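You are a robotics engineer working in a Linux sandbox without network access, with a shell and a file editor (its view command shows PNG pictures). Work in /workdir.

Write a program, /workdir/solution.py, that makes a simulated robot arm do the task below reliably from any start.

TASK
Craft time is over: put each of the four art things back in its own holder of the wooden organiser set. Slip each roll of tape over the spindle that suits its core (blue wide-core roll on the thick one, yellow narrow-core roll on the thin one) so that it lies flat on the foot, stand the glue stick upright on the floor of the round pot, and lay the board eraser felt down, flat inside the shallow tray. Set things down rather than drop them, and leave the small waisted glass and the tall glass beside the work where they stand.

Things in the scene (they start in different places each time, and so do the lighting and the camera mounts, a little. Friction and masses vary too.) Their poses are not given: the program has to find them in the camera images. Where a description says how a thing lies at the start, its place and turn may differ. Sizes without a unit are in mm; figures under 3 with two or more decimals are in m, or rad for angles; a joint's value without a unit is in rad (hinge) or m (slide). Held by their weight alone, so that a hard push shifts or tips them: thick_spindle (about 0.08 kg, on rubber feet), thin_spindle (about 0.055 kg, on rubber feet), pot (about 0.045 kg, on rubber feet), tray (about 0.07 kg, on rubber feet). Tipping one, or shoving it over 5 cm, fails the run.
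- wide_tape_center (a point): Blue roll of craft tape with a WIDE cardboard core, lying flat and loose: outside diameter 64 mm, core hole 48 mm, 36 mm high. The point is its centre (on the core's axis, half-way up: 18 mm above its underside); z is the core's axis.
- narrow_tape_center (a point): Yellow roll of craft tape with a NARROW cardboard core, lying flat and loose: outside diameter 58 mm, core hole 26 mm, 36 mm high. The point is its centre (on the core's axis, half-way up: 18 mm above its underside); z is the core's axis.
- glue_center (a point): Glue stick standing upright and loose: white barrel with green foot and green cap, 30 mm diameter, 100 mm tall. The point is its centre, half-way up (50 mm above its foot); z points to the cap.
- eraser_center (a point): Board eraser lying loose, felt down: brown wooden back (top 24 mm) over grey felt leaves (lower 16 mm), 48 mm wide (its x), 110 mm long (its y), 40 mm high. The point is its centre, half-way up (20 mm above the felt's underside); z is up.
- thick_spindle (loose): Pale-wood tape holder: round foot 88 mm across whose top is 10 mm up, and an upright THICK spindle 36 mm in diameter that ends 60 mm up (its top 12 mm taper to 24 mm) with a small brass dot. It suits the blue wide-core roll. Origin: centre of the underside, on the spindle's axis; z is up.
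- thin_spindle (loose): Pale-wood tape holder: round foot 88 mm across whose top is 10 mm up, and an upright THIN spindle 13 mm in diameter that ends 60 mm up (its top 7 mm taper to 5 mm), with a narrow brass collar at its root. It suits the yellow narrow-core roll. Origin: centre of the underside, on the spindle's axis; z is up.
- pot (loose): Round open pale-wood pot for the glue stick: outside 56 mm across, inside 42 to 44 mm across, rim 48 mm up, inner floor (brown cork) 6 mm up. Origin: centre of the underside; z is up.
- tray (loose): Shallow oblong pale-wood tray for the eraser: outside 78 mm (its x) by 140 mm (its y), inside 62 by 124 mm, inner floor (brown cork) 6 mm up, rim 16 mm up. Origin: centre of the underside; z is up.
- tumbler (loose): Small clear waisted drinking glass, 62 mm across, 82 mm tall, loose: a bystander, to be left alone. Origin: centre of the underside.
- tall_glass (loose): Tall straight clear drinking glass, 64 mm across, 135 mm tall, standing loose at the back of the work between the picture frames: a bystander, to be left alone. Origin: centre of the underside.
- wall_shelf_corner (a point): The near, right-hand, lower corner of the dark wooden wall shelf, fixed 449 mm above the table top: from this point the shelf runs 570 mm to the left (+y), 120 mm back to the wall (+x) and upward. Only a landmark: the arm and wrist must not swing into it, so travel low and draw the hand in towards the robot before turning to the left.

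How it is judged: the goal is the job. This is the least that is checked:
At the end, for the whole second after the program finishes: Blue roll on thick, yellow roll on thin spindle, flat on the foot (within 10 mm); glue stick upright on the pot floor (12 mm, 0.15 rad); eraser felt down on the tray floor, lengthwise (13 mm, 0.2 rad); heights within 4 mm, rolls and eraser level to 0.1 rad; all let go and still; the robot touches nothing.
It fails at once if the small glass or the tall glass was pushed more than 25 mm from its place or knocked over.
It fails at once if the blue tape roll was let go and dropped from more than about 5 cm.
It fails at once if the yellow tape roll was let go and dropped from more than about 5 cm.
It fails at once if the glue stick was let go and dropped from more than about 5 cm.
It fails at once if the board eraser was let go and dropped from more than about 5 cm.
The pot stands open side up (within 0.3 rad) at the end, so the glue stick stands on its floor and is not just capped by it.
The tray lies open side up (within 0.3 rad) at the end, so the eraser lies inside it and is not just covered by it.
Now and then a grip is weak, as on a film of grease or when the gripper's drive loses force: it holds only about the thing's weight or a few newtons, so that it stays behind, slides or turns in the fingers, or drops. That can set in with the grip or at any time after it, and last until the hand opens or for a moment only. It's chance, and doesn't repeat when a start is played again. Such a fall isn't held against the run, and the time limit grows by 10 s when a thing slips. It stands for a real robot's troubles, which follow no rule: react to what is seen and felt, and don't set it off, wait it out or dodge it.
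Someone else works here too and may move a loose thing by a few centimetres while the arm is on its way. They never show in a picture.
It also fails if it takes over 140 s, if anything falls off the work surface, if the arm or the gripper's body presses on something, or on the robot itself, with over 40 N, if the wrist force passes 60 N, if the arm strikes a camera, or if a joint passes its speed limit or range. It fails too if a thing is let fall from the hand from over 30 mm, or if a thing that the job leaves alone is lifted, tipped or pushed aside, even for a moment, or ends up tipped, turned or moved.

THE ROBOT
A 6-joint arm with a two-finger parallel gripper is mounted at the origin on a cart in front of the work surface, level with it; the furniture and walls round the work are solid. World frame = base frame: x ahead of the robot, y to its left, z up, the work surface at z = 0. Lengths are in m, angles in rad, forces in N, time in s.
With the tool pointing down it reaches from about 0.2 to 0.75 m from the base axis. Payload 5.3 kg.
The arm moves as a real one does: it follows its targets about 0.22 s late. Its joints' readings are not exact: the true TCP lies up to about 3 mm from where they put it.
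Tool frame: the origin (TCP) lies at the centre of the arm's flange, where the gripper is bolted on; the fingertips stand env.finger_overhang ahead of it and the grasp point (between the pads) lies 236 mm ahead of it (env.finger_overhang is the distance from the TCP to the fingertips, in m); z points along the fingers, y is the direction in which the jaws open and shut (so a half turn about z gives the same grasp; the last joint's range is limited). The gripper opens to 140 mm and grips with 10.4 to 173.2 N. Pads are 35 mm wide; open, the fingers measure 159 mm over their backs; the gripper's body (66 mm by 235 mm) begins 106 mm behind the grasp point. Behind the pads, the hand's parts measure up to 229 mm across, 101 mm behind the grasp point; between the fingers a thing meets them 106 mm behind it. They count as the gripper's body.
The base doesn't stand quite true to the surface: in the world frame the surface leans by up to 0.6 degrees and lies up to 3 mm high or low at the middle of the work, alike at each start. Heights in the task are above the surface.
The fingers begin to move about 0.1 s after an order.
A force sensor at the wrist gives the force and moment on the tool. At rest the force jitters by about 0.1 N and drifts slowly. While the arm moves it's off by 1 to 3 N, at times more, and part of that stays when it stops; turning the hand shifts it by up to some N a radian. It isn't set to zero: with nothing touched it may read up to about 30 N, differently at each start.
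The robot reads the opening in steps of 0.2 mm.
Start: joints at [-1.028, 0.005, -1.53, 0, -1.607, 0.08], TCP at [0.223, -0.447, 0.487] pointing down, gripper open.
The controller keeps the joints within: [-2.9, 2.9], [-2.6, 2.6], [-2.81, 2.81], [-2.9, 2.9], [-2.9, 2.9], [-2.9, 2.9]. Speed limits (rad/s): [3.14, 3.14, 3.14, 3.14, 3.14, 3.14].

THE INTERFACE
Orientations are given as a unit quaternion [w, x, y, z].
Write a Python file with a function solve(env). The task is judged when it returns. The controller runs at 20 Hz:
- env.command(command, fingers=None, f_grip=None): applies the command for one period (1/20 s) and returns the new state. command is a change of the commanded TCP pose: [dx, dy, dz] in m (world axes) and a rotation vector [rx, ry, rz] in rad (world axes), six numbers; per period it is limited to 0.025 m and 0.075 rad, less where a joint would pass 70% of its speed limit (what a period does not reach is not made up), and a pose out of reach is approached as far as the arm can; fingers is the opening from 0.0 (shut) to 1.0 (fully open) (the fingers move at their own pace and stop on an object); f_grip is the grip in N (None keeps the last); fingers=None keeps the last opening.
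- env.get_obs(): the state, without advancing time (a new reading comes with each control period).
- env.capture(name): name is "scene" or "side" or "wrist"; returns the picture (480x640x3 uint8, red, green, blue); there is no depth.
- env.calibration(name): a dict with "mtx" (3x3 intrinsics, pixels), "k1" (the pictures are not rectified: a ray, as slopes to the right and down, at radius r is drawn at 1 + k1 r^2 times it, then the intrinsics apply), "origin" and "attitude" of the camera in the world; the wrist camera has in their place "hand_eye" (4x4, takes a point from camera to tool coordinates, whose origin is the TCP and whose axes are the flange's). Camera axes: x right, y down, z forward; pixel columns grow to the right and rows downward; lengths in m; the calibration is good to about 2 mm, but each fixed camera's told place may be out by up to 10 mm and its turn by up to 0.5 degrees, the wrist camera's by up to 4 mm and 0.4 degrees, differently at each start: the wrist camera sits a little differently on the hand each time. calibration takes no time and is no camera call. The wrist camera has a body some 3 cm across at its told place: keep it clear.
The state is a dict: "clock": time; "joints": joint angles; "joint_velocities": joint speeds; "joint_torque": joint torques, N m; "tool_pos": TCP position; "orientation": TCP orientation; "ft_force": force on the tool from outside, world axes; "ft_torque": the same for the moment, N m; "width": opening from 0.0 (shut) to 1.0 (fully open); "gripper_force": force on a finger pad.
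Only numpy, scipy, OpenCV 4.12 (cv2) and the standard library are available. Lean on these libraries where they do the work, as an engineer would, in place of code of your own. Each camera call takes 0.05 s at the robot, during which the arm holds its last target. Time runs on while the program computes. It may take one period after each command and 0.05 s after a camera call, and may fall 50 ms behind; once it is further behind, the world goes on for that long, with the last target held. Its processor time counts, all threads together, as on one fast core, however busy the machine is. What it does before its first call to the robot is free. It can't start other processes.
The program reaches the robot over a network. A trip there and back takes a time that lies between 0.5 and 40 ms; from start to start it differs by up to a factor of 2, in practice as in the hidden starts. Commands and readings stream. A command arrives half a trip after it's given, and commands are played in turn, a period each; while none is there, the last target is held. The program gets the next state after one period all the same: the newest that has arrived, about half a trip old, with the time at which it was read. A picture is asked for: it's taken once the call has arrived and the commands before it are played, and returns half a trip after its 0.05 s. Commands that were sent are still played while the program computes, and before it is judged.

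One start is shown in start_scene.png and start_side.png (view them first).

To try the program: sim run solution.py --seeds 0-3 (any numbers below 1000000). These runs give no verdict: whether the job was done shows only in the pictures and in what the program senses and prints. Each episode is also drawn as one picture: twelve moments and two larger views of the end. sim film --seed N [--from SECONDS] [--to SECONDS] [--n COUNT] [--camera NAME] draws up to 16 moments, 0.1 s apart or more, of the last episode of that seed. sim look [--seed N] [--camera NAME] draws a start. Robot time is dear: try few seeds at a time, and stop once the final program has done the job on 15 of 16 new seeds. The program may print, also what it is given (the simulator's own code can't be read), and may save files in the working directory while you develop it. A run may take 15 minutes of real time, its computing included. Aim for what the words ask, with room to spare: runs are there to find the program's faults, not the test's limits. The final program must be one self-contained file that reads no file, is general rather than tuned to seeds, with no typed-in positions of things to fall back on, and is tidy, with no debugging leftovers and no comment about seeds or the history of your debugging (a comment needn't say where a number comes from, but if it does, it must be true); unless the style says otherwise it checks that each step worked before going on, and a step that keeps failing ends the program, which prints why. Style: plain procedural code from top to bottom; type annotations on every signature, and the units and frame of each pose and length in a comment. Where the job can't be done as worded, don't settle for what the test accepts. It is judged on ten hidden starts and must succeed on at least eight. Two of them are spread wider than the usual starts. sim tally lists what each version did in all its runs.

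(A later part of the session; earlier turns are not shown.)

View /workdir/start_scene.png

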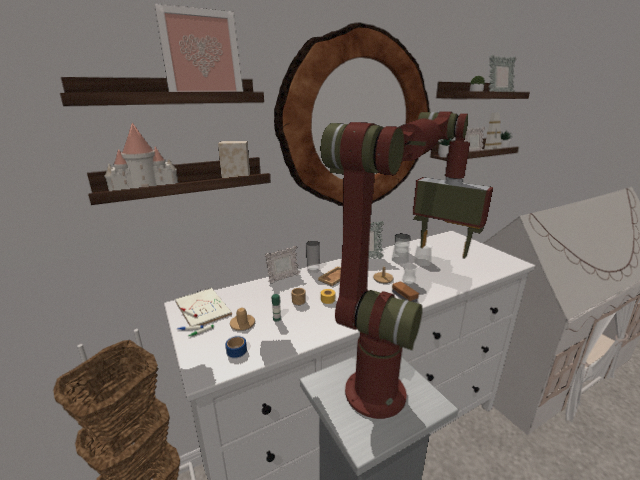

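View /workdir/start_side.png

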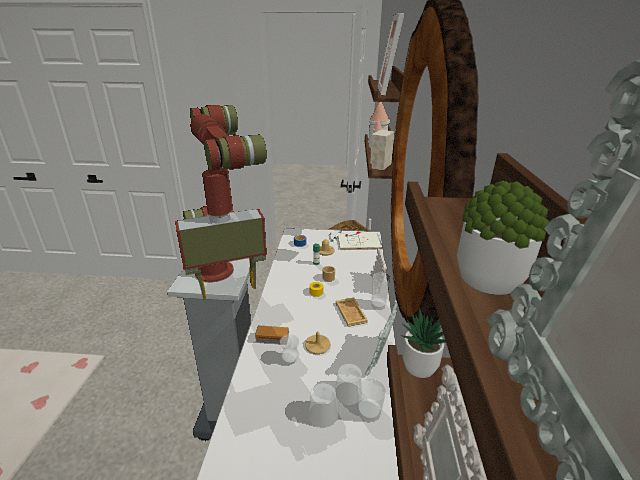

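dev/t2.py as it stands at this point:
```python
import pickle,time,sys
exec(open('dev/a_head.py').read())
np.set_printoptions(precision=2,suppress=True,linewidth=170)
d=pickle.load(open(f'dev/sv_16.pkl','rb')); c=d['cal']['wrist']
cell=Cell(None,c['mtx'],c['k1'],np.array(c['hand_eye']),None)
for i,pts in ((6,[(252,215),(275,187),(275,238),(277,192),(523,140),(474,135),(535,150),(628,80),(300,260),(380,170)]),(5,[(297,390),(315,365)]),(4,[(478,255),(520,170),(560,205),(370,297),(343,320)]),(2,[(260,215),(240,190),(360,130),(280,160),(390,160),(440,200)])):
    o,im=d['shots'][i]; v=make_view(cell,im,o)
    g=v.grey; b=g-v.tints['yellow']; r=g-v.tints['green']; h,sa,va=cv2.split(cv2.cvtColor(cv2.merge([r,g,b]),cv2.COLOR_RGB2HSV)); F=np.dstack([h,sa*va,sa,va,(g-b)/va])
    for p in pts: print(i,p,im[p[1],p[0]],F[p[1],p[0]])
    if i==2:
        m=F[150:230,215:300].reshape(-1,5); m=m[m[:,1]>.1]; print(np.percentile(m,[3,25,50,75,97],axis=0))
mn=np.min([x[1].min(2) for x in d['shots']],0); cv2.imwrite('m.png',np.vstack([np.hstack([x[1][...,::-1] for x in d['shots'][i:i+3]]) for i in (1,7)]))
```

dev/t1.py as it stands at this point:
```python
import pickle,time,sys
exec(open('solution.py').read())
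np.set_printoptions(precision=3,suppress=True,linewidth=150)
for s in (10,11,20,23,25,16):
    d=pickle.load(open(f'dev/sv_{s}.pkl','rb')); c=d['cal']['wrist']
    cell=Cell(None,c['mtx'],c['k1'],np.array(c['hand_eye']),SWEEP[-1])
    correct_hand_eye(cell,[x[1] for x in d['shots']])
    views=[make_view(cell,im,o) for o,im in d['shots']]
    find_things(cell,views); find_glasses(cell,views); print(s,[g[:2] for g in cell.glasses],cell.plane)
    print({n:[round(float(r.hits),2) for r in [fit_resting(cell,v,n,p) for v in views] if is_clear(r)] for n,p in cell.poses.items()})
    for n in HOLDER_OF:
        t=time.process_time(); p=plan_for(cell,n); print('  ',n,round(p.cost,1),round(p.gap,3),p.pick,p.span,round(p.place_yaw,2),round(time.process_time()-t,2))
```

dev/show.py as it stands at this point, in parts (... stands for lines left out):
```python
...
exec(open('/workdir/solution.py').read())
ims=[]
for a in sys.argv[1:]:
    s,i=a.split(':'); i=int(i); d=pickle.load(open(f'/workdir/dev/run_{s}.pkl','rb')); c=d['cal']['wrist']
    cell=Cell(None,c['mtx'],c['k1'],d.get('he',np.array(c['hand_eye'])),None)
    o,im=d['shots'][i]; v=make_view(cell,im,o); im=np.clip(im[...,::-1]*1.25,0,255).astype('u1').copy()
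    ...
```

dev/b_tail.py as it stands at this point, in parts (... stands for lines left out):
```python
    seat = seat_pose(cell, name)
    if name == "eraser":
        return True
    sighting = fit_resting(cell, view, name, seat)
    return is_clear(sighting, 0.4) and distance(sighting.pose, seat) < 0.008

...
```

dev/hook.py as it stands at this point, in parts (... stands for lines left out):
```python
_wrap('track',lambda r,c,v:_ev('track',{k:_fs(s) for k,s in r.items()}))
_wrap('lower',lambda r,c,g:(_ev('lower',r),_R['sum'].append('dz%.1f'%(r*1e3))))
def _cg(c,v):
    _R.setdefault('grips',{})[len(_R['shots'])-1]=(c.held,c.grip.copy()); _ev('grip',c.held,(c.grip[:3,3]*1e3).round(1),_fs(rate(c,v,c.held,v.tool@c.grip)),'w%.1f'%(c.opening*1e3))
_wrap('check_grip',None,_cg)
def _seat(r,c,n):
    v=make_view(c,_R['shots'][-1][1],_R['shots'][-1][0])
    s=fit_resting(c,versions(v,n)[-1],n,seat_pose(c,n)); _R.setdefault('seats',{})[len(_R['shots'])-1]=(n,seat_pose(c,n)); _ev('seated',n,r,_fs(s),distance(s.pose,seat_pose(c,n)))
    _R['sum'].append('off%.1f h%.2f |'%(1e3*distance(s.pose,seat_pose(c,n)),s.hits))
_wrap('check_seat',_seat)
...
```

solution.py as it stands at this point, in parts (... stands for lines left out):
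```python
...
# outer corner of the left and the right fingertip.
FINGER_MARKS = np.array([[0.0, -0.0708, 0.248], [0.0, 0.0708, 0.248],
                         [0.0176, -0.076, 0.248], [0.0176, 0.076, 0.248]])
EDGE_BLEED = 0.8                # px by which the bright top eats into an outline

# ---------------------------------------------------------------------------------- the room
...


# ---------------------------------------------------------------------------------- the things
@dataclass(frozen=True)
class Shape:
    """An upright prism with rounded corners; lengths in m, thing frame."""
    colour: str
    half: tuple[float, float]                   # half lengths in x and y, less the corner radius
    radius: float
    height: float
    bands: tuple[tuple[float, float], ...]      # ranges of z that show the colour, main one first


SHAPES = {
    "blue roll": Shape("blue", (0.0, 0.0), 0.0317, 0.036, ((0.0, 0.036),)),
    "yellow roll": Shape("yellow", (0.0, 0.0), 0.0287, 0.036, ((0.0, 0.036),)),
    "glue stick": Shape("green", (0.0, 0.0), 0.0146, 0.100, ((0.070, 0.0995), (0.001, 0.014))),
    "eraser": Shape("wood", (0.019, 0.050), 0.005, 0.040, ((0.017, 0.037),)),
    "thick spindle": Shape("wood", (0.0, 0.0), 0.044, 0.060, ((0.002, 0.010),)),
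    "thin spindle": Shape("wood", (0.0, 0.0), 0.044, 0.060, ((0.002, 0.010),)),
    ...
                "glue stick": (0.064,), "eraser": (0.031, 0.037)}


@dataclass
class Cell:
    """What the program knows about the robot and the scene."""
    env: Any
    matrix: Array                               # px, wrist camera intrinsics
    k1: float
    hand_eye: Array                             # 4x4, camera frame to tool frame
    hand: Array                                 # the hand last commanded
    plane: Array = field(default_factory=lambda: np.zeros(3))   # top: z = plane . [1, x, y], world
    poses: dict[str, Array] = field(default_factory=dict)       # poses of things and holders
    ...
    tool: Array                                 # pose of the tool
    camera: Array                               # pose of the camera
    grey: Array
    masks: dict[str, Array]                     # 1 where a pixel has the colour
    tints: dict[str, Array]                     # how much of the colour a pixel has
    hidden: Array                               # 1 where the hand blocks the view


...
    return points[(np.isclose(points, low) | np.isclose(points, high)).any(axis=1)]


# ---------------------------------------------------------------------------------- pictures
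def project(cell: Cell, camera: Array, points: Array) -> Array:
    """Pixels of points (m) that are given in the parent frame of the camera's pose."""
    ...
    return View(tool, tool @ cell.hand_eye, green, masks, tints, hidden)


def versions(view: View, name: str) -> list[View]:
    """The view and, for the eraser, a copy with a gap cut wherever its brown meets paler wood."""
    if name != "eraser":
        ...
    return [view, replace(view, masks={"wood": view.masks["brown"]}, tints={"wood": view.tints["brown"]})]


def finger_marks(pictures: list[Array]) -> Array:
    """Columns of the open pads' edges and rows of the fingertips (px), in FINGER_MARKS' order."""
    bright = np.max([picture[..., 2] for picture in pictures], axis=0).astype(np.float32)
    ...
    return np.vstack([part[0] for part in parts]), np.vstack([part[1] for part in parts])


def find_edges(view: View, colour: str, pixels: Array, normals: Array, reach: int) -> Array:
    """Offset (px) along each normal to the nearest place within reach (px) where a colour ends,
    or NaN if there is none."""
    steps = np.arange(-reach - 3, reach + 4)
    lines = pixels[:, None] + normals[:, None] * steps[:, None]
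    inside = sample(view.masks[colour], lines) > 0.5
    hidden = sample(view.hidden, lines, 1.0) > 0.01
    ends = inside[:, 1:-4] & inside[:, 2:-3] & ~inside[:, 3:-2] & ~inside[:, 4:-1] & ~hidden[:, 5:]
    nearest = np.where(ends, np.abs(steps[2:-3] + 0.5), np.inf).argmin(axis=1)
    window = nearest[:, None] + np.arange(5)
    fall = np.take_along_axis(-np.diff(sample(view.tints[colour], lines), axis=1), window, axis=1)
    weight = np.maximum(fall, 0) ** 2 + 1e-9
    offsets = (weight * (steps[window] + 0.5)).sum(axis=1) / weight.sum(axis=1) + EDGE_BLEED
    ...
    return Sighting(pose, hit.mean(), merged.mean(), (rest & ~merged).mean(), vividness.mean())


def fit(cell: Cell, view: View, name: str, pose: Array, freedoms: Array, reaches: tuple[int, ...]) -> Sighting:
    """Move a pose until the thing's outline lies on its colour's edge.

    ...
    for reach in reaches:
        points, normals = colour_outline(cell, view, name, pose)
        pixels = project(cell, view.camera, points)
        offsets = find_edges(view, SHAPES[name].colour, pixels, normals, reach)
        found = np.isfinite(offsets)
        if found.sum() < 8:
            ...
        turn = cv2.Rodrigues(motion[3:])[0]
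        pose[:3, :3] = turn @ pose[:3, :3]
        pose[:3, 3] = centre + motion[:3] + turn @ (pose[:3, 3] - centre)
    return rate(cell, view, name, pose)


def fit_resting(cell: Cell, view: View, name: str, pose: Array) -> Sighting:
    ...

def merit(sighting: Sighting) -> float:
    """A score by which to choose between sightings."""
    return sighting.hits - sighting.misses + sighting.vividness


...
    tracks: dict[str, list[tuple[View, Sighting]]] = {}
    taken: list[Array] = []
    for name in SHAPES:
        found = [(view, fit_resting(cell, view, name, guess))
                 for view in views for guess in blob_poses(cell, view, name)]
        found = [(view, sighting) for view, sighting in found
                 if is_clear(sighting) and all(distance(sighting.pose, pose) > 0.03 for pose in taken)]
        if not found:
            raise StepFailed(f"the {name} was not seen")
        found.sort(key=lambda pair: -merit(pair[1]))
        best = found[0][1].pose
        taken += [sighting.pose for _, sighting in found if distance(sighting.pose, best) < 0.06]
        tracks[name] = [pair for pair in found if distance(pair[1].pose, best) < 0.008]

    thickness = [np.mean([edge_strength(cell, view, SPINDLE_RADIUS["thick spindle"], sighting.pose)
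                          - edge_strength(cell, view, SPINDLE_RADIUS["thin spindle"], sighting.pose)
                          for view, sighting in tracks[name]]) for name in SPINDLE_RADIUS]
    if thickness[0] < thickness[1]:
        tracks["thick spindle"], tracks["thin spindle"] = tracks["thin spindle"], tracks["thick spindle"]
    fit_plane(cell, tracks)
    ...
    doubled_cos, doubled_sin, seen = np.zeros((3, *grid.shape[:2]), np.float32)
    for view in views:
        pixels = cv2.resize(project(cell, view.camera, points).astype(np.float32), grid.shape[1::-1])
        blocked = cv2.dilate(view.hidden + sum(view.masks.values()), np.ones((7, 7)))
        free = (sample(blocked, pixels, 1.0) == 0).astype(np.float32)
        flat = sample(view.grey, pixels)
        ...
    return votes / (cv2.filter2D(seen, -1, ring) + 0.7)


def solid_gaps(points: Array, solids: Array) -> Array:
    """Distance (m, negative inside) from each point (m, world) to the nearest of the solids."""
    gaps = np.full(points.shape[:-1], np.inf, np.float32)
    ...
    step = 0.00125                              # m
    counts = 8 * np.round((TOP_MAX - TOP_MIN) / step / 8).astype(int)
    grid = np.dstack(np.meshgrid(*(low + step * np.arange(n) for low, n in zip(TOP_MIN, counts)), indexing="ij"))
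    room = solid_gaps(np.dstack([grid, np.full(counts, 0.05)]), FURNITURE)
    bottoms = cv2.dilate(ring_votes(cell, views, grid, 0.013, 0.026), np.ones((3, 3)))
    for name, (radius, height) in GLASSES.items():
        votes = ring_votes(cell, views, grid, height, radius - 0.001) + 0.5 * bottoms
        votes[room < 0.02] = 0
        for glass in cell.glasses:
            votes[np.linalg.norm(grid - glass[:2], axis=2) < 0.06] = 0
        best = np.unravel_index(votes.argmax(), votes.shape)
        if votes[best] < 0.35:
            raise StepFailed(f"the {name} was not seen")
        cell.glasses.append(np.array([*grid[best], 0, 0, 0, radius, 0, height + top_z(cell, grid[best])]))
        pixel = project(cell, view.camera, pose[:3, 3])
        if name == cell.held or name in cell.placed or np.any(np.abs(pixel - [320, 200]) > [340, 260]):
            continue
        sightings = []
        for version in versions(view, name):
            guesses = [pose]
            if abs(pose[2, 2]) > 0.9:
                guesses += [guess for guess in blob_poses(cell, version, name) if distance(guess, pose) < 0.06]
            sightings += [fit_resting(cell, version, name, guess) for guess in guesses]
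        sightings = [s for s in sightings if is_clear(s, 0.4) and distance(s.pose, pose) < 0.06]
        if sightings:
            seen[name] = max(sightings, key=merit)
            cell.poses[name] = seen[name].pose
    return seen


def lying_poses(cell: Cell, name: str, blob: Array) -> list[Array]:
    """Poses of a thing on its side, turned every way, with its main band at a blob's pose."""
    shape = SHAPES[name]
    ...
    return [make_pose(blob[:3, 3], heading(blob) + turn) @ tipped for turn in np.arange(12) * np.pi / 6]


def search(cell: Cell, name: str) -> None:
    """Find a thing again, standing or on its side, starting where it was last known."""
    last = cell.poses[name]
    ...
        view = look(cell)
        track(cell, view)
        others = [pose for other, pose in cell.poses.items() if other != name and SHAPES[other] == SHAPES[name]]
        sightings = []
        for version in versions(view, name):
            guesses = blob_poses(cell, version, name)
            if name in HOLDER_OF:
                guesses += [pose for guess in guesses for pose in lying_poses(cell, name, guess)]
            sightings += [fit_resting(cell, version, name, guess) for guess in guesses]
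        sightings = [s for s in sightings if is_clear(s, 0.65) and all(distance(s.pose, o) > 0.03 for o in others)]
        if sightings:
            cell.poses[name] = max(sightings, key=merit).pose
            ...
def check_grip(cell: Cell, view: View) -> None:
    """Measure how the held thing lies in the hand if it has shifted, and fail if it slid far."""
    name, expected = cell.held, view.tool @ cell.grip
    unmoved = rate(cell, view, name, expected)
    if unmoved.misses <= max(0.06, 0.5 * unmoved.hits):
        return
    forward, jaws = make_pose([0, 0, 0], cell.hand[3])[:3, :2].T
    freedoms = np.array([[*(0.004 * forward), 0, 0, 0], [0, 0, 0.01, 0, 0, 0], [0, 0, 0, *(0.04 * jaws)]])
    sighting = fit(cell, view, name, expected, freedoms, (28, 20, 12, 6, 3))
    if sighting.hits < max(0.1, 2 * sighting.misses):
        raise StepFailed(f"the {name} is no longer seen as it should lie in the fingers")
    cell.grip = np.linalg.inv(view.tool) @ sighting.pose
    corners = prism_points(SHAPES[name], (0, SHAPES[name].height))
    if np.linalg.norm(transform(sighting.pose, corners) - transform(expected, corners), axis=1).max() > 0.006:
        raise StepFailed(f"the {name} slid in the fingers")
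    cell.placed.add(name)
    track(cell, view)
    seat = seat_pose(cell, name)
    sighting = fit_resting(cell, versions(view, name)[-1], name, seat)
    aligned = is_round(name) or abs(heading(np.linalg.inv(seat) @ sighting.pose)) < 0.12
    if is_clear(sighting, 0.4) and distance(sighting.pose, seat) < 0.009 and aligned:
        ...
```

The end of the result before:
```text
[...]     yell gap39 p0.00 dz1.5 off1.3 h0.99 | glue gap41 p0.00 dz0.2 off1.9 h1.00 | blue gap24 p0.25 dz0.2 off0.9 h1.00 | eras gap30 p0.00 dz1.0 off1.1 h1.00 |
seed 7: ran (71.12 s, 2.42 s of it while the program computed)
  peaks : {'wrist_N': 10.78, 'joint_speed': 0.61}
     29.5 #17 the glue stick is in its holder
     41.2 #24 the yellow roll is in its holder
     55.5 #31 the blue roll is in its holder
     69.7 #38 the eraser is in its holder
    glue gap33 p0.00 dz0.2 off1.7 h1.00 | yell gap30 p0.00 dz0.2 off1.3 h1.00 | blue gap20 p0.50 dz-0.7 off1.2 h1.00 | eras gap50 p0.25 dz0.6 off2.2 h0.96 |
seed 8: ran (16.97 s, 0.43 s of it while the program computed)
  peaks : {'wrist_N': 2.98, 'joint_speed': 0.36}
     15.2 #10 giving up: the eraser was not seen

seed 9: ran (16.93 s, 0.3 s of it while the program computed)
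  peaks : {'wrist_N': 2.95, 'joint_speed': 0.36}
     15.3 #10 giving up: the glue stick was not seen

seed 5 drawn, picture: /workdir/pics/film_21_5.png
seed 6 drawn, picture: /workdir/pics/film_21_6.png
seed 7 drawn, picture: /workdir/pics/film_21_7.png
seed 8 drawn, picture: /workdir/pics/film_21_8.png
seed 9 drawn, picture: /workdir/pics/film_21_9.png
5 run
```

```bash
cd /workdir; cat > dev/t2.py <<'E'
import pickle,time,sys
exec(open('solution.py').read())
a=[];b=[]
for s,n,I in ((8,'eraser',(0,9,10)),(9,'glue stick',(5,6,7))):
  d=pickle.load(open(f'dev/run_{s}.pkl','rb')); c=d['cal']['wrist']
  cell=Cell(None,c['mtx'],c['k1'],np.array(c['hand_eye']),None)
  correct_hand_eye(cell,[x[1] for x in d['shots']])
  for i in range(11):
    o,im=d['shots'][i]; v=make_view(cell,im,o)
    print(s,i,[(r.pose[:2,3].round(3).tolist(),round(float(r.hits),2),round(float(r.misses),2),round(float(r.merged),2)) for r in [fit_resting(cell,v,n,g) for g in blob_poses(cell,v,n)] if r.hits>.3])
    if i in I:
      m=v.masks; a.append(im[:420,:,::-1]); b.append((np.dstack([m['blue']+v.hidden*.3,m['green']+.5*m['yellow']+.4*m['wood']+v.hidden*.3,.3*m['yellow']+.7*m['wood']+v.hidden*.3])*255).astype('u1')[:420])
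cv2.imwrite('m.png',np.vstack([np.hstack(x) for x in (a[:3],b[:3],a[3:],b[3:])]))
E
python3 dev/t2.py
```

View /workdir/m.png

```text
8 0 [([0.454, -0.509], 0.35, 0.0, 0.65), ([0.537, -0.231], 0.33, 0.6, 0.07)]
8 1 [([0.589, 0.041], 0.4, 0.0, 0.22), ([0.58, -0.589], 0.31, 0.64, 0.06), ([0.777, -0.314], 0.32, 0.07, 0.61)]
8 2 [([0.454, -0.202], 0.35, 0.01, 0.64)]
8 3 [([0.455, -0.038], 0.42, 0.22, 0.36)]
8 4 [([0.454, 0.086], 0.35, 0.07, 0.58), ([0.566, 0.066], 0.5, 0.01, 0.49)]
8 5 [([0.453, 0.273], 0.33, 0.01, 0.65)]
8 6 []
8 7 []
8 8 [([0.369, -0.397], 0.46, 0.0, 0.0)]
8 9 [([0.41, -0.362], 0.31, 0.19, 0.5)]
8 10 []
9 0 []
9 1 []
9 2 []
9 3 []
9 4 []
9 5 []
9 6 [([0.361, 0.355], 0.61, 0.39, 0.0)]
9 7 [([0.359, 0.351], 0.53, 0.47, 0.0)]
9 8 []
9 9 []
9 10 []
```

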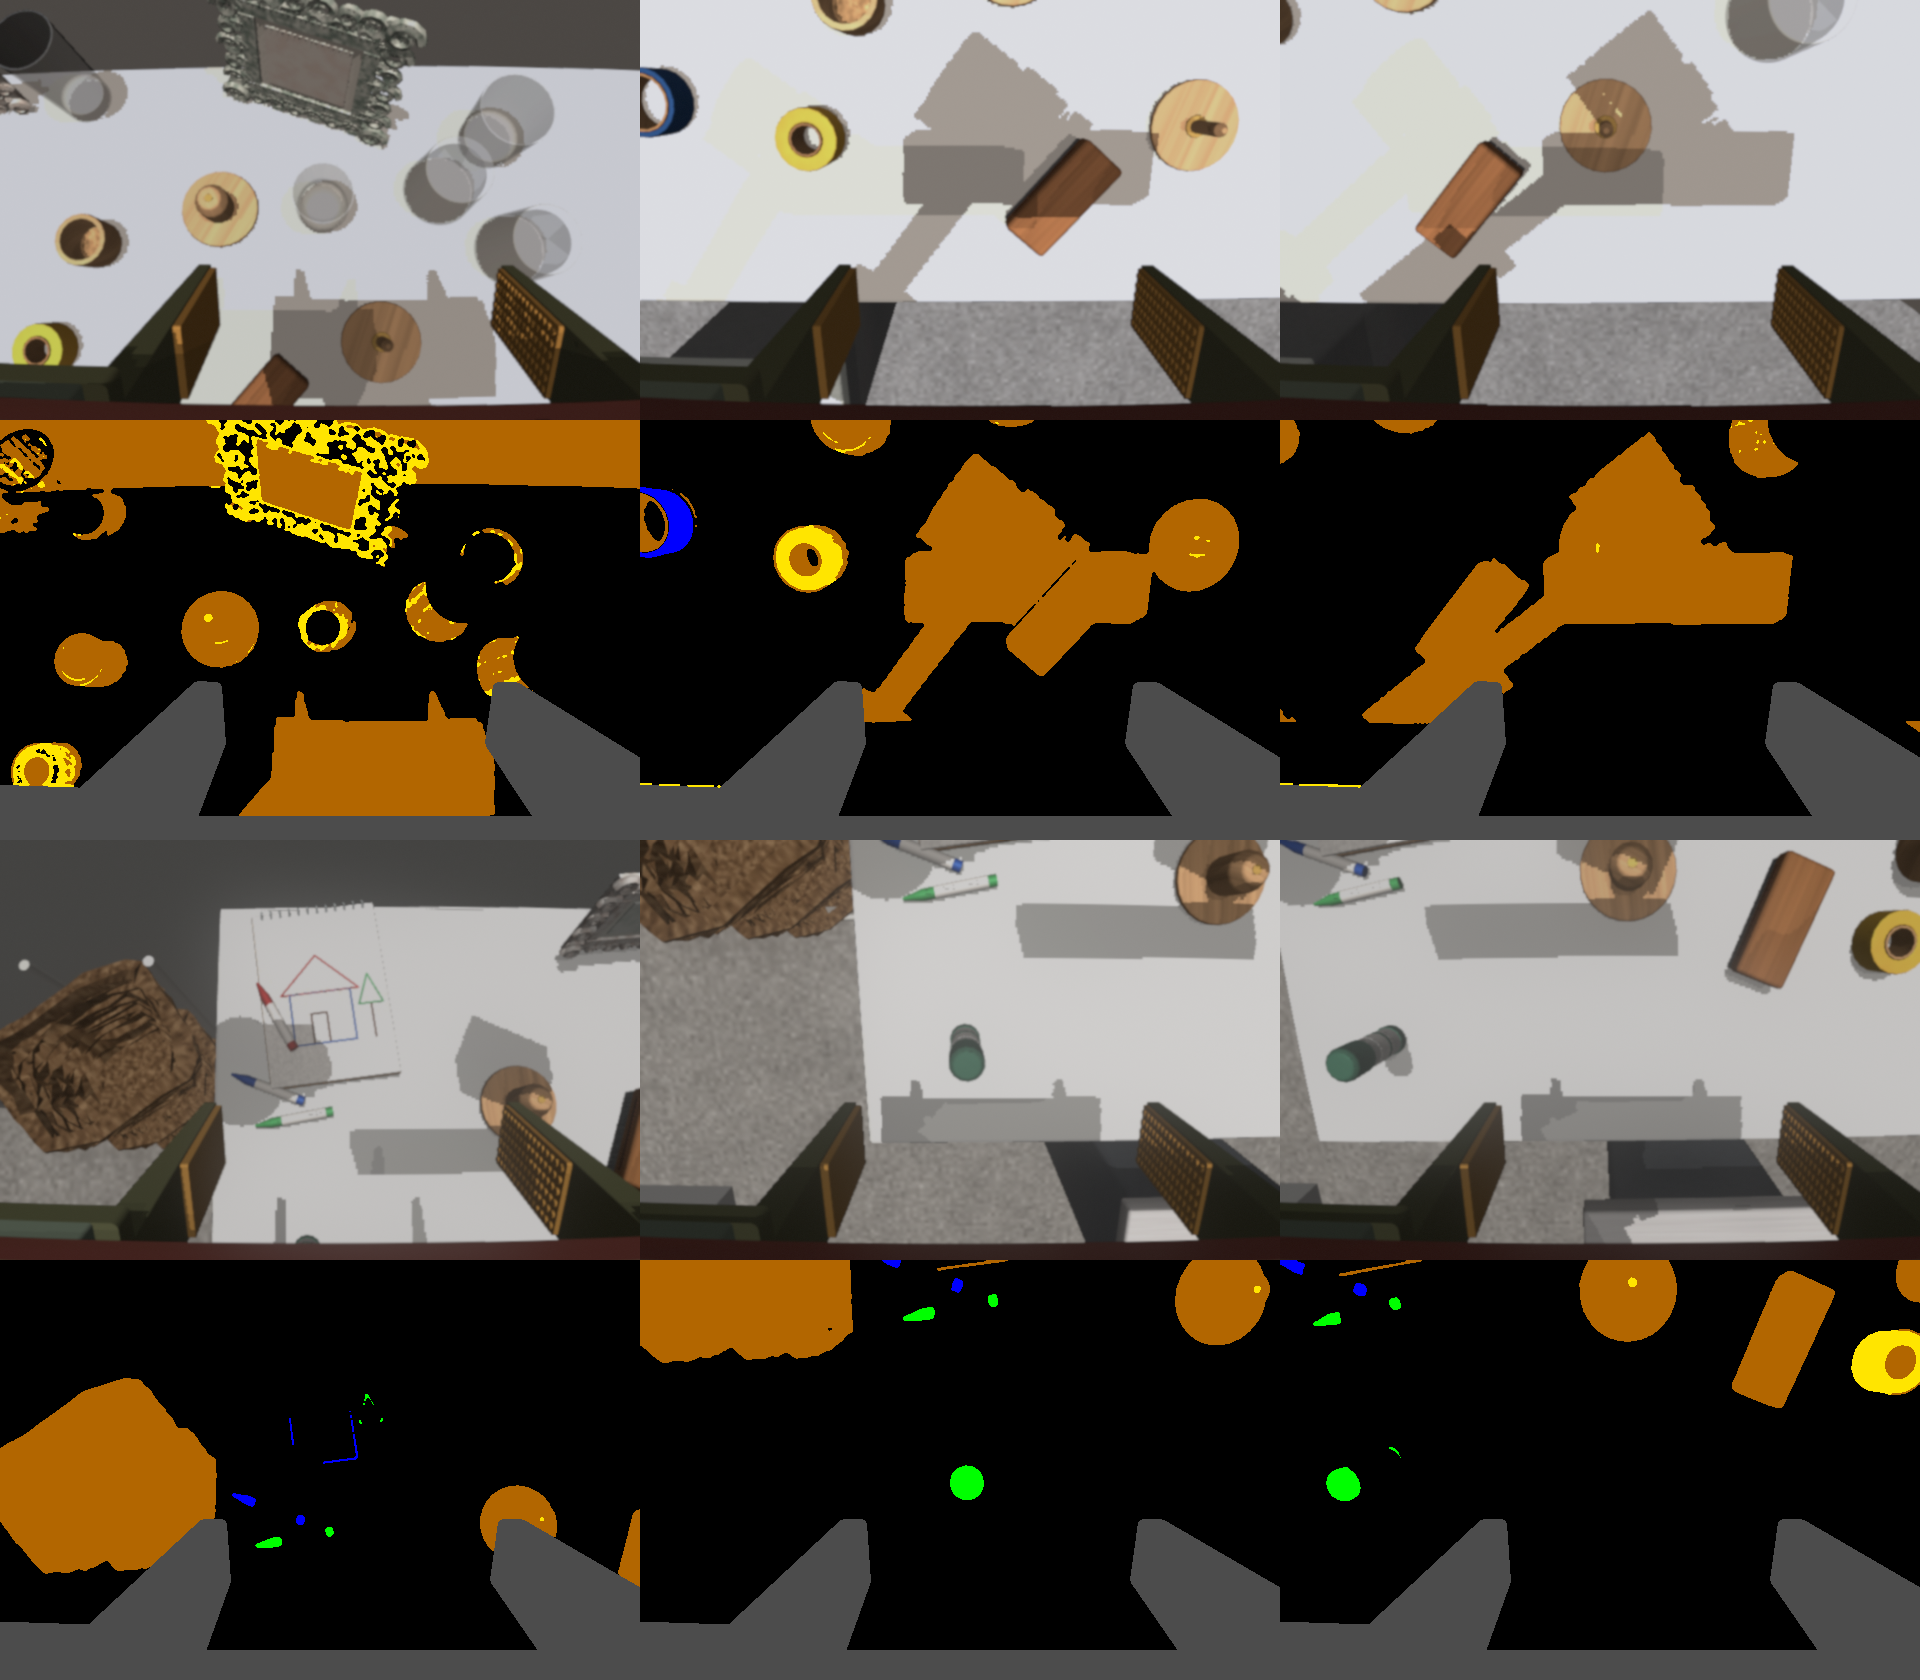

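```bash
cd /workdir; python3 - <<'E'
exec(open('dev/ed.py').read())
rep('Shape("wood", (0.019, 0.050)','Shape("brown", (0.019, 0.050)')
rep('''@dataclass
class View:''','''@dataclass
class Layer:
    """One way of telling a colour from its surroundings in a picture."""
    mask: Array                                 # 1 where a pixel has the colour
    tint: Array                                 # how much of the colour a pixel has


@dataclass
class View:''')
rep('''    masks: dict[str, Array]                     # 1 where a pixel has the colour
    tints: dict[str, Array]                     # how much of the colour a pixel has
''','''    layers: dict[str, list[Layer]]              # by colour, the most often right first
    coloured: Array                             # 1 where a pixel has any strong colour
''')
fn('make_view','''
def hand_mask(cell: Cell, shape: tuple[int, ...], opening: float) -> Array:
    """An image that is 1 where the gripper, at an opening (m), blocks the wrist camera's view."""
    hidden = np.zeros(shape, np.float32)
    hidden[int(project(cell, cell.hand_eye, np.array([0.033, 0.0, 0.126]))[1]):] = 1
    for side in (-1, 1):
        pad = side * opening / 2                # m, tool y
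        tip = box_points((-0.015, pad, 0.24), (0.017, pad + side * 0.010, 0.248), 1.0)
        root = box_points((-0.020, pad, 0.13), (0.026, pad + side * 0.016, 0.135), 1.0)
        paint_out(cell, hidden, np.vstack([tip, root]), 4)
        paint_out(cell, hidden, box_points((-0.02, pad, 0.11), (0.03, side * 0.12, 0.138), 0.03), 4)
    return hidden


def make_view(cell: Cell, picture: Array, state: dict) -> View:
    """Split a picture into colours, with the white dresser top as the neutral.

    Glare pales the things and tinted light colours the shadows, so each colour is cut out at
    several strengths, and the fit of a shape decides between them."""
    image = cv2.GaussianBlur(picture.astype(np.float32), (0, 0), 0.7)
    few = image[:360:8, ::8].reshape(-1, 3)
    white = np.median(few[few.min(axis=1) >= np.percentile(few.min(axis=1), 70)], axis=0)
    red, green, blue = (channel / level for channel, level in zip(cv2.split(image), white))
    hue, saturation, value = cv2.split(cv2.cvtColor(cv2.merge([red, green, blue]), cv2.COLOR_RGB2HSV))
    hidden = hand_mask(cell, hue.shape, state["width"] * FULL_OPENING)
    strength = (1 - hidden) * saturation * value / (value + 0.05)

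    warm = (hue > 10) & (hue < 62)
    overlit = (saturation < 0.45) & (value > 0.85)
    yellow = warm & (((hue > 37.5) & ~overlit) | (green - blue > 0.34 * value))
    colours = {"wood": (warm, red - blue), "yellow": (yellow, green - blue),
               "green": ((hue > 115) & (hue < 180), green - red), "blue": ((hue > 200) & (hue < 245), blue - red)}
    layers = {colour: [Layer(cv2.medianBlur((in_hue & (strength > level)).astype(np.uint8), 3).astype(np.float32), tint)
                       for level in (0.11, 0.20, 0.045, 0.29)] for colour, (in_hue, tint) in colours.items()}
    # The eraser has one layer more, with a gap cut wherever its deep brown meets paler wood.
    wood = layers["wood"][0].mask
    depth = cv2.GaussianBlur(wood * (saturation - 0.02 * hue + 0.4), (0, 0), 0.8)
    layers["brown"] = [*layers["wood"], Layer(wood * (depth > cv2.dilate(depth, np.ones((13, 13))) - 0.055), depth)]
    tool = measured_pose(state)
    return View(tool, tool @ cell.hand_eye, green, layers, (strength > 0.22).astype(np.float32), hidden)
''')
i=s.index("def versions("); j=s.index("def finger_marks("); s=s[:i]+s[j:]
rep("def find_edges(view: View, colour: str,","def find_edges(view: View, layer: Layer,")
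rep("inside = sample(view.masks[colour], lines)","inside = sample(layer.mask, lines)")
rep("-np.diff(sample(view.tints[colour], lines)","-np.diff(sample(layer.tint, lines)")
fn('rate','''
def rate(cell: Cell, view: View, layer: Layer, name: str, pose: Array) -> Sighting:
    """How well a thing at a pose agrees with a layer of a view."""
    points, normals = colour_outline(cell, view, name, pose)
    pixels = project(cell, view.camera, points)
    hit = np.abs(find_edges(view, layer, pixels, normals, 4)) < 2.3
    lines = pixels[:, None] + normals[:, None] * np.arange(-4, 5)[:, None]
    rest = ~hit & (sample(view.hidden, lines, 1.0) < 0.01).all(axis=1)
    merged = rest & (sample(layer.mask, lines)[:, 1:] > 0.5).all(axis=1)
    tint = view.layers[SHAPES[name].colour][0].tint
    vividness = np.minimum(sample(tint, lines[:, :1]) / (sample(view.grey, lines[:, :1]) + 0.05), 0.6)
    return Sighting(pose, hit.mean(), merged.mean(), (rest & ~merged).mean(), vividness.mean())
''')
rep("def fit(cell: Cell, view: View, name: str, pose: Array, freedoms: Array, reaches: tuple[int, ...]) -> Sighting:","def fit_layer(cell: Cell, view: View, layer: Layer, name: str, pose: Array, freedoms: Array,\n              reaches: tuple[int, ...]) -> Sighting:")
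rep("find_edges(view, SHAPES[name].colour, pixels","find_edges(view, layer, pixels")
rep('''    return rate(cell, view, name, pose)
''','''    return rate(cell, view, layer, name, pose)


def fit(cell: Cell, view: View, name: str, pose: Array, freedoms: Array, reaches: tuple[int, ...]) -> Sighting:
    """The best of the fits in the layers of a thing's colour; see fit_layer."""
    sightings = []
    for layer in view.layers[SHAPES[name].colour]:
        sightings.append(fit_layer(cell, view, layer, name, pose, freedoms, reaches))
        if sightings[-1].misses + sightings[-1].merged <= 0.05 * sightings[-1].hits:
            break
    return max(sightings, key=merit)
''')
fn('fit_resting','''
def sliding(name: str, pose: Array) -> Array:
    """The freedoms (m and rad, world axes) of a thing that may have slid and turned where it rests."""
    return np.diag([0.03, 0.03, 0, 0, 0, 0.5])[[0, 1] if is_round(name) and abs(pose[2, 2]) > 0.9 else [0, 1, 5]]


def fit_resting(cell: Cell, view: View, name: str, pose: Array) -> Sighting:
    """Fit a thing that rests at about a pose."""
    return fit(cell, view, name, pose, sliding(name, pose), REACHES)
''')
rep("EDGE_BLEED = 0.8 ","REACHES = (20, 12, 6, 3)        # px within which an edge is looked for in each round of a fit\nEDGE_BLEED = 0.8 ")
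fn('blob_poses','''
def blob_poses(cell: Cell, view: View, layer: Layer, name: str) -> list[Array]:
    """A first guess of a thing's upright pose for each patch of a layer that could be that thing."""
    shape = SHAPES[name]
    length = 2 * (shape.half[1] + shape.radius)
    mask = cv2.morphologyEx(layer.mask.astype(np.uint8), cv2.MORPH_OPEN, np.ones((2, 2)))
    poses = []
    for contour in cv2.findContours(mask, cv2.RETR_LIST, cv2.CHAIN_APPROX_SIMPLE)[0]:
        is_hole = cv2.contourArea(contour, oriented=True) > 0
        if is_hole or len(contour) < 4 or cv2.contourArea(cv2.convexHull(contour)) < 300:
            continue
        points = back_project(cell, view.camera, contour, float(np.mean(shape.bands[0])))
        centre, size, angle = cv2.minAreaRect(points[:, :2].astype(np.float32))
        if np.all(centre > TOP_MIN) and np.all(centre < TOP_MAX) and 0.6 < max(size) / length < 2.2:
            yaw = np.radians(angle) + (np.pi / 2 if size[0] > size[1] else 0.0)
            poses.append(standing(cell, make_pose([*centre, 0], yaw)))
    return poses


def lying_poses(name: str, blob: Array) -> list[Array]:
    """Poses of a thing on its side, turned every way, with its main band at a blob's pose."""
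    shape = SHAPES[name]
    tipped = np.array([[0, 0, 1, -np.mean(shape.bands[0])], [0, 1, 0, 0],
                       [-1, 0, 0, shape.half[0] + shape.radius], [0, 0, 0, 1]])
    return [blob @ make_pose([0, 0, 0], turn) @ tipped for turn in np.arange(12) * np.pi / 6]


def detect(cell: Cell, view: View, name: str, near: Array | None = None, lying: bool = False) -> list[Sighting]:
    """Fit a thing to each patch of its colour: only close to a pose if one is given, and on its
    side as well as standing if asked."""
    sightings = []
    for layer in view.layers[SHAPES[name].colour]:
        for blob in blob_poses(cell, view, layer, name):
            settled = any(distance(s.pose, blob) < 0.02 and s.hits > 0.95 for s in sightings)
            if not settled and (near is None or distance(blob, near) < 0.06):
                for pose in [blob, *(lying_poses(name, blob) if lying else [])]:
                    sightings.append(fit_layer(cell, view, layer, name, pose, sliding(name, pose), REACHES))
    places = np.array([[*s.pose[:2, 3], 0.05] for s in sightings]).reshape(-1, 3)
    return [s for s, gap in zip(sightings, solid_gaps(places, FURNITURE)) if gap > 0.005]
''')
i=s.index("def lying_poses(cell"); j=s.index("def search("); s=s[:i]+s[j:]
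# move helpers up into the geometry section
for name in ('solid_gaps','distance'):
    i=s.index('def '+name+'('); j=s.index('\n\n\n',i)+3; body=s[i:j]; s=s[:i]+s[j:]
    k=s.index('# ---------------------------------------------------------------------------------- pictures'); s=s[:k]+body+s[k:]
body=''
for name in ('is_clear','merit'):
    i=s.index('def '+name+'('); j=s.index('\n\n\n',i)+3; body+=s[i:j]; s=s[:i]+s[j:]
k=s.index('def fit_layer('); s=s[:k]+body+s[k:]
rep("return sighting.hits - sighting.misses + sighting.vividness","return sighting.hits - sighting.misses + sighting.vividness")
rep('''        found = [(view, fit_resting(cell, view, name, guess))
                 for view in views for guess in blob_poses(cell, view, name)]
        found = [(view, sighting) for view, sighting in found
''','''        found = [(view, sighting) for view in views for sighting in detect(cell, view, name)
''')
rep('''        tracks[name] = [pair for pair in found if distance(pair[1].pose, best) < 0.008]
''','''        best_in_view = {id(view): (view, s) for view, s in found[::-1] if distance(s.pose, best) < 0.008}
        tracks[name] = sorted(best_in_view.values(), key=lambda pair: -merit(pair[1]))
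''')
rep("view.hidden + sum(view.masks.values())","view.hidden + view.coloured")
rep('''        sightings = []
        for version in versions(view, name):
            guesses = [pose]
            if abs(pose[2, 2]) > 0.9:
                guesses += [guess for guess in blob_poses(cell, version, name) if distance(guess, pose) < 0.06]
            sightings += [fit_resting(cell, version, name, guess) for guess in guesses]
''','''        sightings = [fit_resting(cell, view, name, pose)]
        if sightings[0].misses + sightings[0].merged > 0.1 and abs(pose[2, 2]) > 0.9:
            sightings += detect(cell, view, name, near=pose)
''')
rep('''        sightings = []
        for version in versions(view, name):
            guesses = blob_poses(cell, version, name)
            if name in HOLDER_OF:
                guesses += [pose for guess in guesses for pose in lying_poses(cell, name, guess)]
            sightings += [fit_resting(cell, version, name, guess) for guess in guesses]
        sightings = [s for s in sightings if is_clear(s, 0.65) and all(distance(s.pose, o) > 0.03 for o in others)]
''','''        sightings = [s for s in detect(cell, view, name, lying=name in HOLDER_OF)
                     if is_clear(s, 0.65) and all(distance(s.pose, other) > 0.03 for other in others)]
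''')
rep("versions(view, name)[-1], name, seat)","view, name, seat)")
rep('''    unmoved = rate(cell, view, name, expected)
    if unmoved.misses <= max(0.06, 0.5 * unmoved.hits):
        return
    forward, jaws = make_pose([0, 0, 0], cell.hand[3])[:3, :2].T
    freedoms = np.array([[*(0.004 * forward), 0, 0, 0], [0, 0, 0.01, 0, 0, 0], [0, 0, 0, *(0.04 * jaws)]])
    sighting = fit(cell, view, name, expected, freedoms, (28, 20, 12, 6, 3))
''','''    forward, jaws = make_pose([0, 0, 0], cell.hand[3])[:3, :2].T
    freedoms = np.array([[*(0.004 * forward), 0, 0, 0], [0, 0, 0.01, 0, 0, 0], [0, 0, 0, *(0.04 * jaws)]])
    unmoved = fit(cell, view, name, expected, freedoms, ())
    if unmoved.misses <= max(0.06, 0.5 * unmoved.hits):
        return
    sighting = fit(cell, view, name, expected, freedoms, (28, *REACHES))
''')
fn('survey','''
def sweep(cell: Cell, hands: Array) -> list[tuple[Array, dict]]:
    """A wrist picture and the robot's state at each of some hands, high above everything."""
    shots = []
    for hand in hands:
        move(cell, hand, SPEED)
        settle(cell)
        shots.append((cell.env.capture("wrist"), cell.env.get_obs()))
    return shots


def survey(cell: Cell) -> None:
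    """Sweep the wrist camera over the dresser and find everything on it, adding the views from in
    between if the first ones are not enough."""
    set_opening(cell, FULL_OPENING)
    shots = sweep(cell, SWEEP)
    correct_hand_eye(cell, [picture for picture, _ in shots])
    views = [make_view(cell, *shot) for shot in shots]
    try:
        find_things(cell, views)
        find_glasses(cell, views)
    except StepFailed as failure:
        print(f"{failure}; looking again")
        between = raised((SWEEP[1:] + SWEEP[:-1])[::-1] / 2, -0.03, 0.02)
        views += [make_view(cell, *shot) for shot in sweep(cell, between)]
        find_things(cell, views)
        find_glasses(cell, views)
''')
rep("    for name, (radius, height) in GLASSES.items():\n","    cell.glasses = []\n    for name, (radius, height) in GLASSES.items():\n")
save()
h=open('dev/hook.py').read()
h=h.replace("versions(v,n)[-1]","v").replace("rate(c,v,c.held,v.tool@c.grip)","fit(c,v,c.held,v.tool@c.grip,np.eye(6),())")
open('dev/hook.py','w').write(h)
E
cat > dev/t1.py <<'E'
import pickle,time,sys,glob
src=open('solution.py').read().replace("        if votes[best] <","        DEBUG(name,votes,grid)\n        if votes[best] <").replace("    if thickness[0] < thickness[1]:","    print('  thick',np.round(thickness,2),end='')\n    if thickness[0] < thickness[1]:")
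exec(src)
np.set_printoptions(precision=3,suppress=True,linewidth=150)
def DEBUG(name,votes,grid):
    S=votes.copy();pk=[]
    for _ in range(2):
        i=np.unravel_index(S.argmax(),S.shape);pk.append((*grid[i].round(3).tolist(),round(float(S[i]),2)));S[np.linalg.norm(grid-grid[i],axis=2)<.03]=0
    print(' ',name[:4],pk[0],pk[1][2],end='')
for f in sys.argv[1:] or sorted(glob.glob('dev/sv_*')+glob.glob('dev/run_*.pkl')):
    d=pickle.load(open(f,'rb')); c=d['cal']['wrist']; sh=d['shots'][:11]
    cell=Cell(None,c['mtx'],c['k1'],np.array(c['hand_eye']),SWEEP[-1])
    t=time.process_time(); print(f,end='')
    correct_hand_eye(cell,[x[1] for x in sh])
    views=[make_view(cell,im,o) for o,im in sh]
    try: find_things(cell,views); find_glasses(cell,views)
    except StepFailed as e: print(e); continue
    print('  t%.1f'%(time.process_time()-t))
    R={n:[round(float(r.hits),2) for r in [fit_resting(cell,v,n,p) for v in views] if is_clear(r)] for n,p in cell.poses.items()}
    print('     ',{n[:5]:(len(r),max(r)) for n,r in R.items()},'gaps',[round(float(plan_for(cell,n).gap)*1e3) for n in HOLDER_OF])
E
python3 dev/t1.py
```

```text
dev/run_0.pkl  thick [-0.09  0.07]  tall (0.635, -0.113, 0.85) 0.47  smal (0.392, -0.581, 0.85) 0.33  t4.7
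      {'blue ': (8, 1.0), 'yello': (7, 1.0), 'glue ': (3, 1.0), 'erase': (6, 1.0), 'thick': (6, 1.0), 'thin ': (5, 1.0), 'pot': (4, 1.0), 'tray': (4, 1.0)} gaps [17, 27, 40, 13]
dev/run_1.pkl  thick [ 0.06 -0.08]  tall (0.71, -0.176, 0.98) 0.4  smal (0.306, -0.546, 0.68) 0.52  t3.1
      {'blue ': (5, 1.0), 'yello': (5, 1.0), 'glue ': (4, 1.0), 'erase': (2, 1.0), 'thick': (7, 1.0), 'thin ': (3, 1.0), 'pot': (5, 1.0), 'tray': (4, 1.0)} gaps [20, 25, 20, 32]
dev/run_2.pkl  thick [ 0.08 -0.11]  tall (0.715, -0.171, 0.98) 0.31  smal (0.309, -0.434, 0.65) 0.38  t3.2
      {'blue ': (5, 1.0), 'yello': (6, 1.0), 'glue ': (5, 1.0), 'erase': (3, 1.0), 'thick': (5, 1.0), 'thin ': (2, 1.0), 'pot': (4, 1.0), 'tray': (3, 1.0)} gaps [33, 50, 20, 43]
dev/run_3.pkl  thick [-0.12  0.05]  tall (0.691, -0.18, 0.92) 0.51  smal (0.421, -0.535, 0.94) 0.3  t4.2
      {'blue ': (5, 1.0), 'yello': (6, 1.0), 'glue ': (2, 1.0), 'erase': (3, 1.0), 'thick': (4, 1.0), 'thin ': (5, 1.0), 'pot': (5, 1.0), 'tray': (7, 1.0)} gaps [36, 24, 48, 39]
dev/run_4.pkl  thick [-0.11  0.08]  tall (0.628, -0.052, 0.83) 0.4  smal (0.488, -0.562, 0.89) 0.32  t3.6
      {'blue ': (5, 1.0), 'yello': (6, 1.0), 'glue ': (2, 1.0), 'erase': (6, 1.0), 'thick': (4, 1.0), 'thin ': (7, 1.0), 'pot': (5, 1.0), 'tray': (4, 1.0)} gaps [18, 26, 30, 30]
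dev/run_5.pkl  thick [-0.11  0.08]  tall (0.719, -0.182, 1.05) 0.42  smal (0.399, -0.544, 0.89) 0.33  t3.3
      {'blue ': (2, 1.0), 'yello': (5, 1.0), 'glue ': (2, 1.0), 'erase': (4, 1.0), 'thick': (4, 1.0), 'thin ': (4, 1.0), 'pot': (4, 1.0), 'tray': (4, 1.0)} gaps [22, 27, 44, 48]
dev/run_6.pkl  thick [-0.11  0.07]  tall (0.685, -0.172, 0.92) 0.44  smal (0.41, -0.534, 0.9) 0.33  t3.1
      {'blue ': (5, 1.0), 'yello': (6, 1.0), 'glue ': (2, 1.0), 'erase': (4, 1.0), 'thick': (4, 1.0), 'thin ': (6, 1.0), 'pot': (5, 1.0), 'tray': (5, 1.0)} gaps [22, 40, 44, 31]
dev/run_7.pkl  thick [ 0.07 -0.12]  tall (0.704, -0.188, 0.94) 0.49  smal (0.414, -0.511, 0.89) 0.35  t3.3
      {'blue ': (6, 1.0), 'yello': (6, 1.0), 'glue ': (3, 1.0), 'erase': (2, 1.0), 'thick': (4, 1.0), 'thin ': (5, 1.0), 'pot': (7, 1.0), 'tray': (5, 1.0)} gaps [42, 22, 31, 50]
dev/run_8.pkl  thick [-0.12  0.07]  tall (0.722, -0.175, 1.02) 0.35  smal (0.581, -0.465, 0.85) 0.34  t3.3
      {'blue ': (6, 1.0), 'yello': (6, 1.0), 'glue ': (3, 1.0), 'erase': (2, 1.0), 'thick': (4, 1.0), 'thin ': (3, 1.0), 'pot': (4, 1.0), 'tray': (5, 1.0)} gaps [22, 31, 50, 28]
dev/run_9.pkl  thick [-0.09  0.06]  tall (0.715, -0.178, 1.0) 0.57  smal (0.438, -0.502, 0.97) 0.35  t3.2
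      {'blue ': (5, 1.0), 'yello': (6, 1.0), 'glue ': (2, 1.0), 'erase': (6, 1.0), 'thick': (7, 1.0), 'thin ': (4, 1.0), 'pot': (6, 1.0), 'tray': (3, 1.0)} gaps [45, 28, 37, 16]
dev/sv_10.pkl  thick [ 0.07 -0.1 ]  tall (0.639, -0.065, 0.85) 0.39  smal (0.422, -0.545, 0.87) 0.3  t3.2
      {'blue ': (5, 1.0), 'yello': (5, 1.0), 'glue ': (5, 1.0), 'erase': (4, 1.0), 'thick': (4, 1.0), 'thin ': (6, 1.0), 'pot': (5, 1.0), 'tray': (6, 1.0)} gaps [18, 26, 24, 37]
dev/sv_11.pkl  thick [-0.11  0.06]  tall (0.714, -0.196, 0.9) 0.44  smal (0.416, -0.502, 0.92) 0.3  t3.1
      {'blue ': (5, 1.0), 'yello': (7, 1.0), 'glue ': (5, 1.0), 'erase': (1, 0.99), 'thick': (4, 1.0), 'thin ': (5, 1.0), 'pot': (5, 1.0), 'tray': (4, 1.0)} gaps [48, 22, 27, 29]
dev/sv_16.pkl  thick [-0.12  0.09]  tall (0.698, -0.263, 0.82) 0.46  smal (0.401, -0.579, 0.85) 0.43  t2.9
      {'blue ': (6, 1.0), 'yello': (3, 1.0), 'glue ': (2, 1.0), 'erase': (5, 1.0), 'thick': (4, 1.0), 'thin ': (4, 1.0), 'pot': (4, 1.0), 'tray': (4, 1.0)} gaps [25, 22, 50, 16]
dev/sv_20.pkl  thick [-0.08  0.06]  tall (0.714, -0.18, 0.88) 0.38  smal (0.42, -0.549, 0.88) 0.31  t3.4
      {'blue ': (2, 1.0), 'yello': (6, 1.0), 'glue ': (4, 1.0), 'erase': (5, 1.0), 'thick': (6, 1.0), 'thin ': (5, 1.0), 'pot': (6, 1.0), 'tray': (4, 1.0)} gaps [22, 24, 42, 33]
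dev/sv_23.pkl  thick [ 0.05 -0.07]  tall (0.645, -0.069, 0.84) 0.5  smal (0.455, -0.516, 0.83) 0.38  t3.3
      {'blue ': (4, 1.0), 'yello': (5, 1.0), 'glue ': (4, 1.0), 'erase': (6, 1.0), 'thick': (5, 1.0), 'thin ': (5, 1.0), 'pot': (4, 1.0), 'tray': (4, 1.0)} gaps [19, 13, 18, 36]
dev/sv_25.pkl  thick [-0.08  0.06]  tall (0.716, -0.194, 0.91) 0.39  smal (0.318, -0.605, 0.59) 0.35  t3.2
      {'blue ': (7, 1.0), 'yello': (1, 0.93), 'glue ': (5, 1.0), 'erase': (3, 1.0), 'thick': (3, 1.0), 'thin ': (4, 1.0), 'pot': (6, 1.0), 'tray': (5, 1.0)} gaps [27, 50, 19, 32]
```

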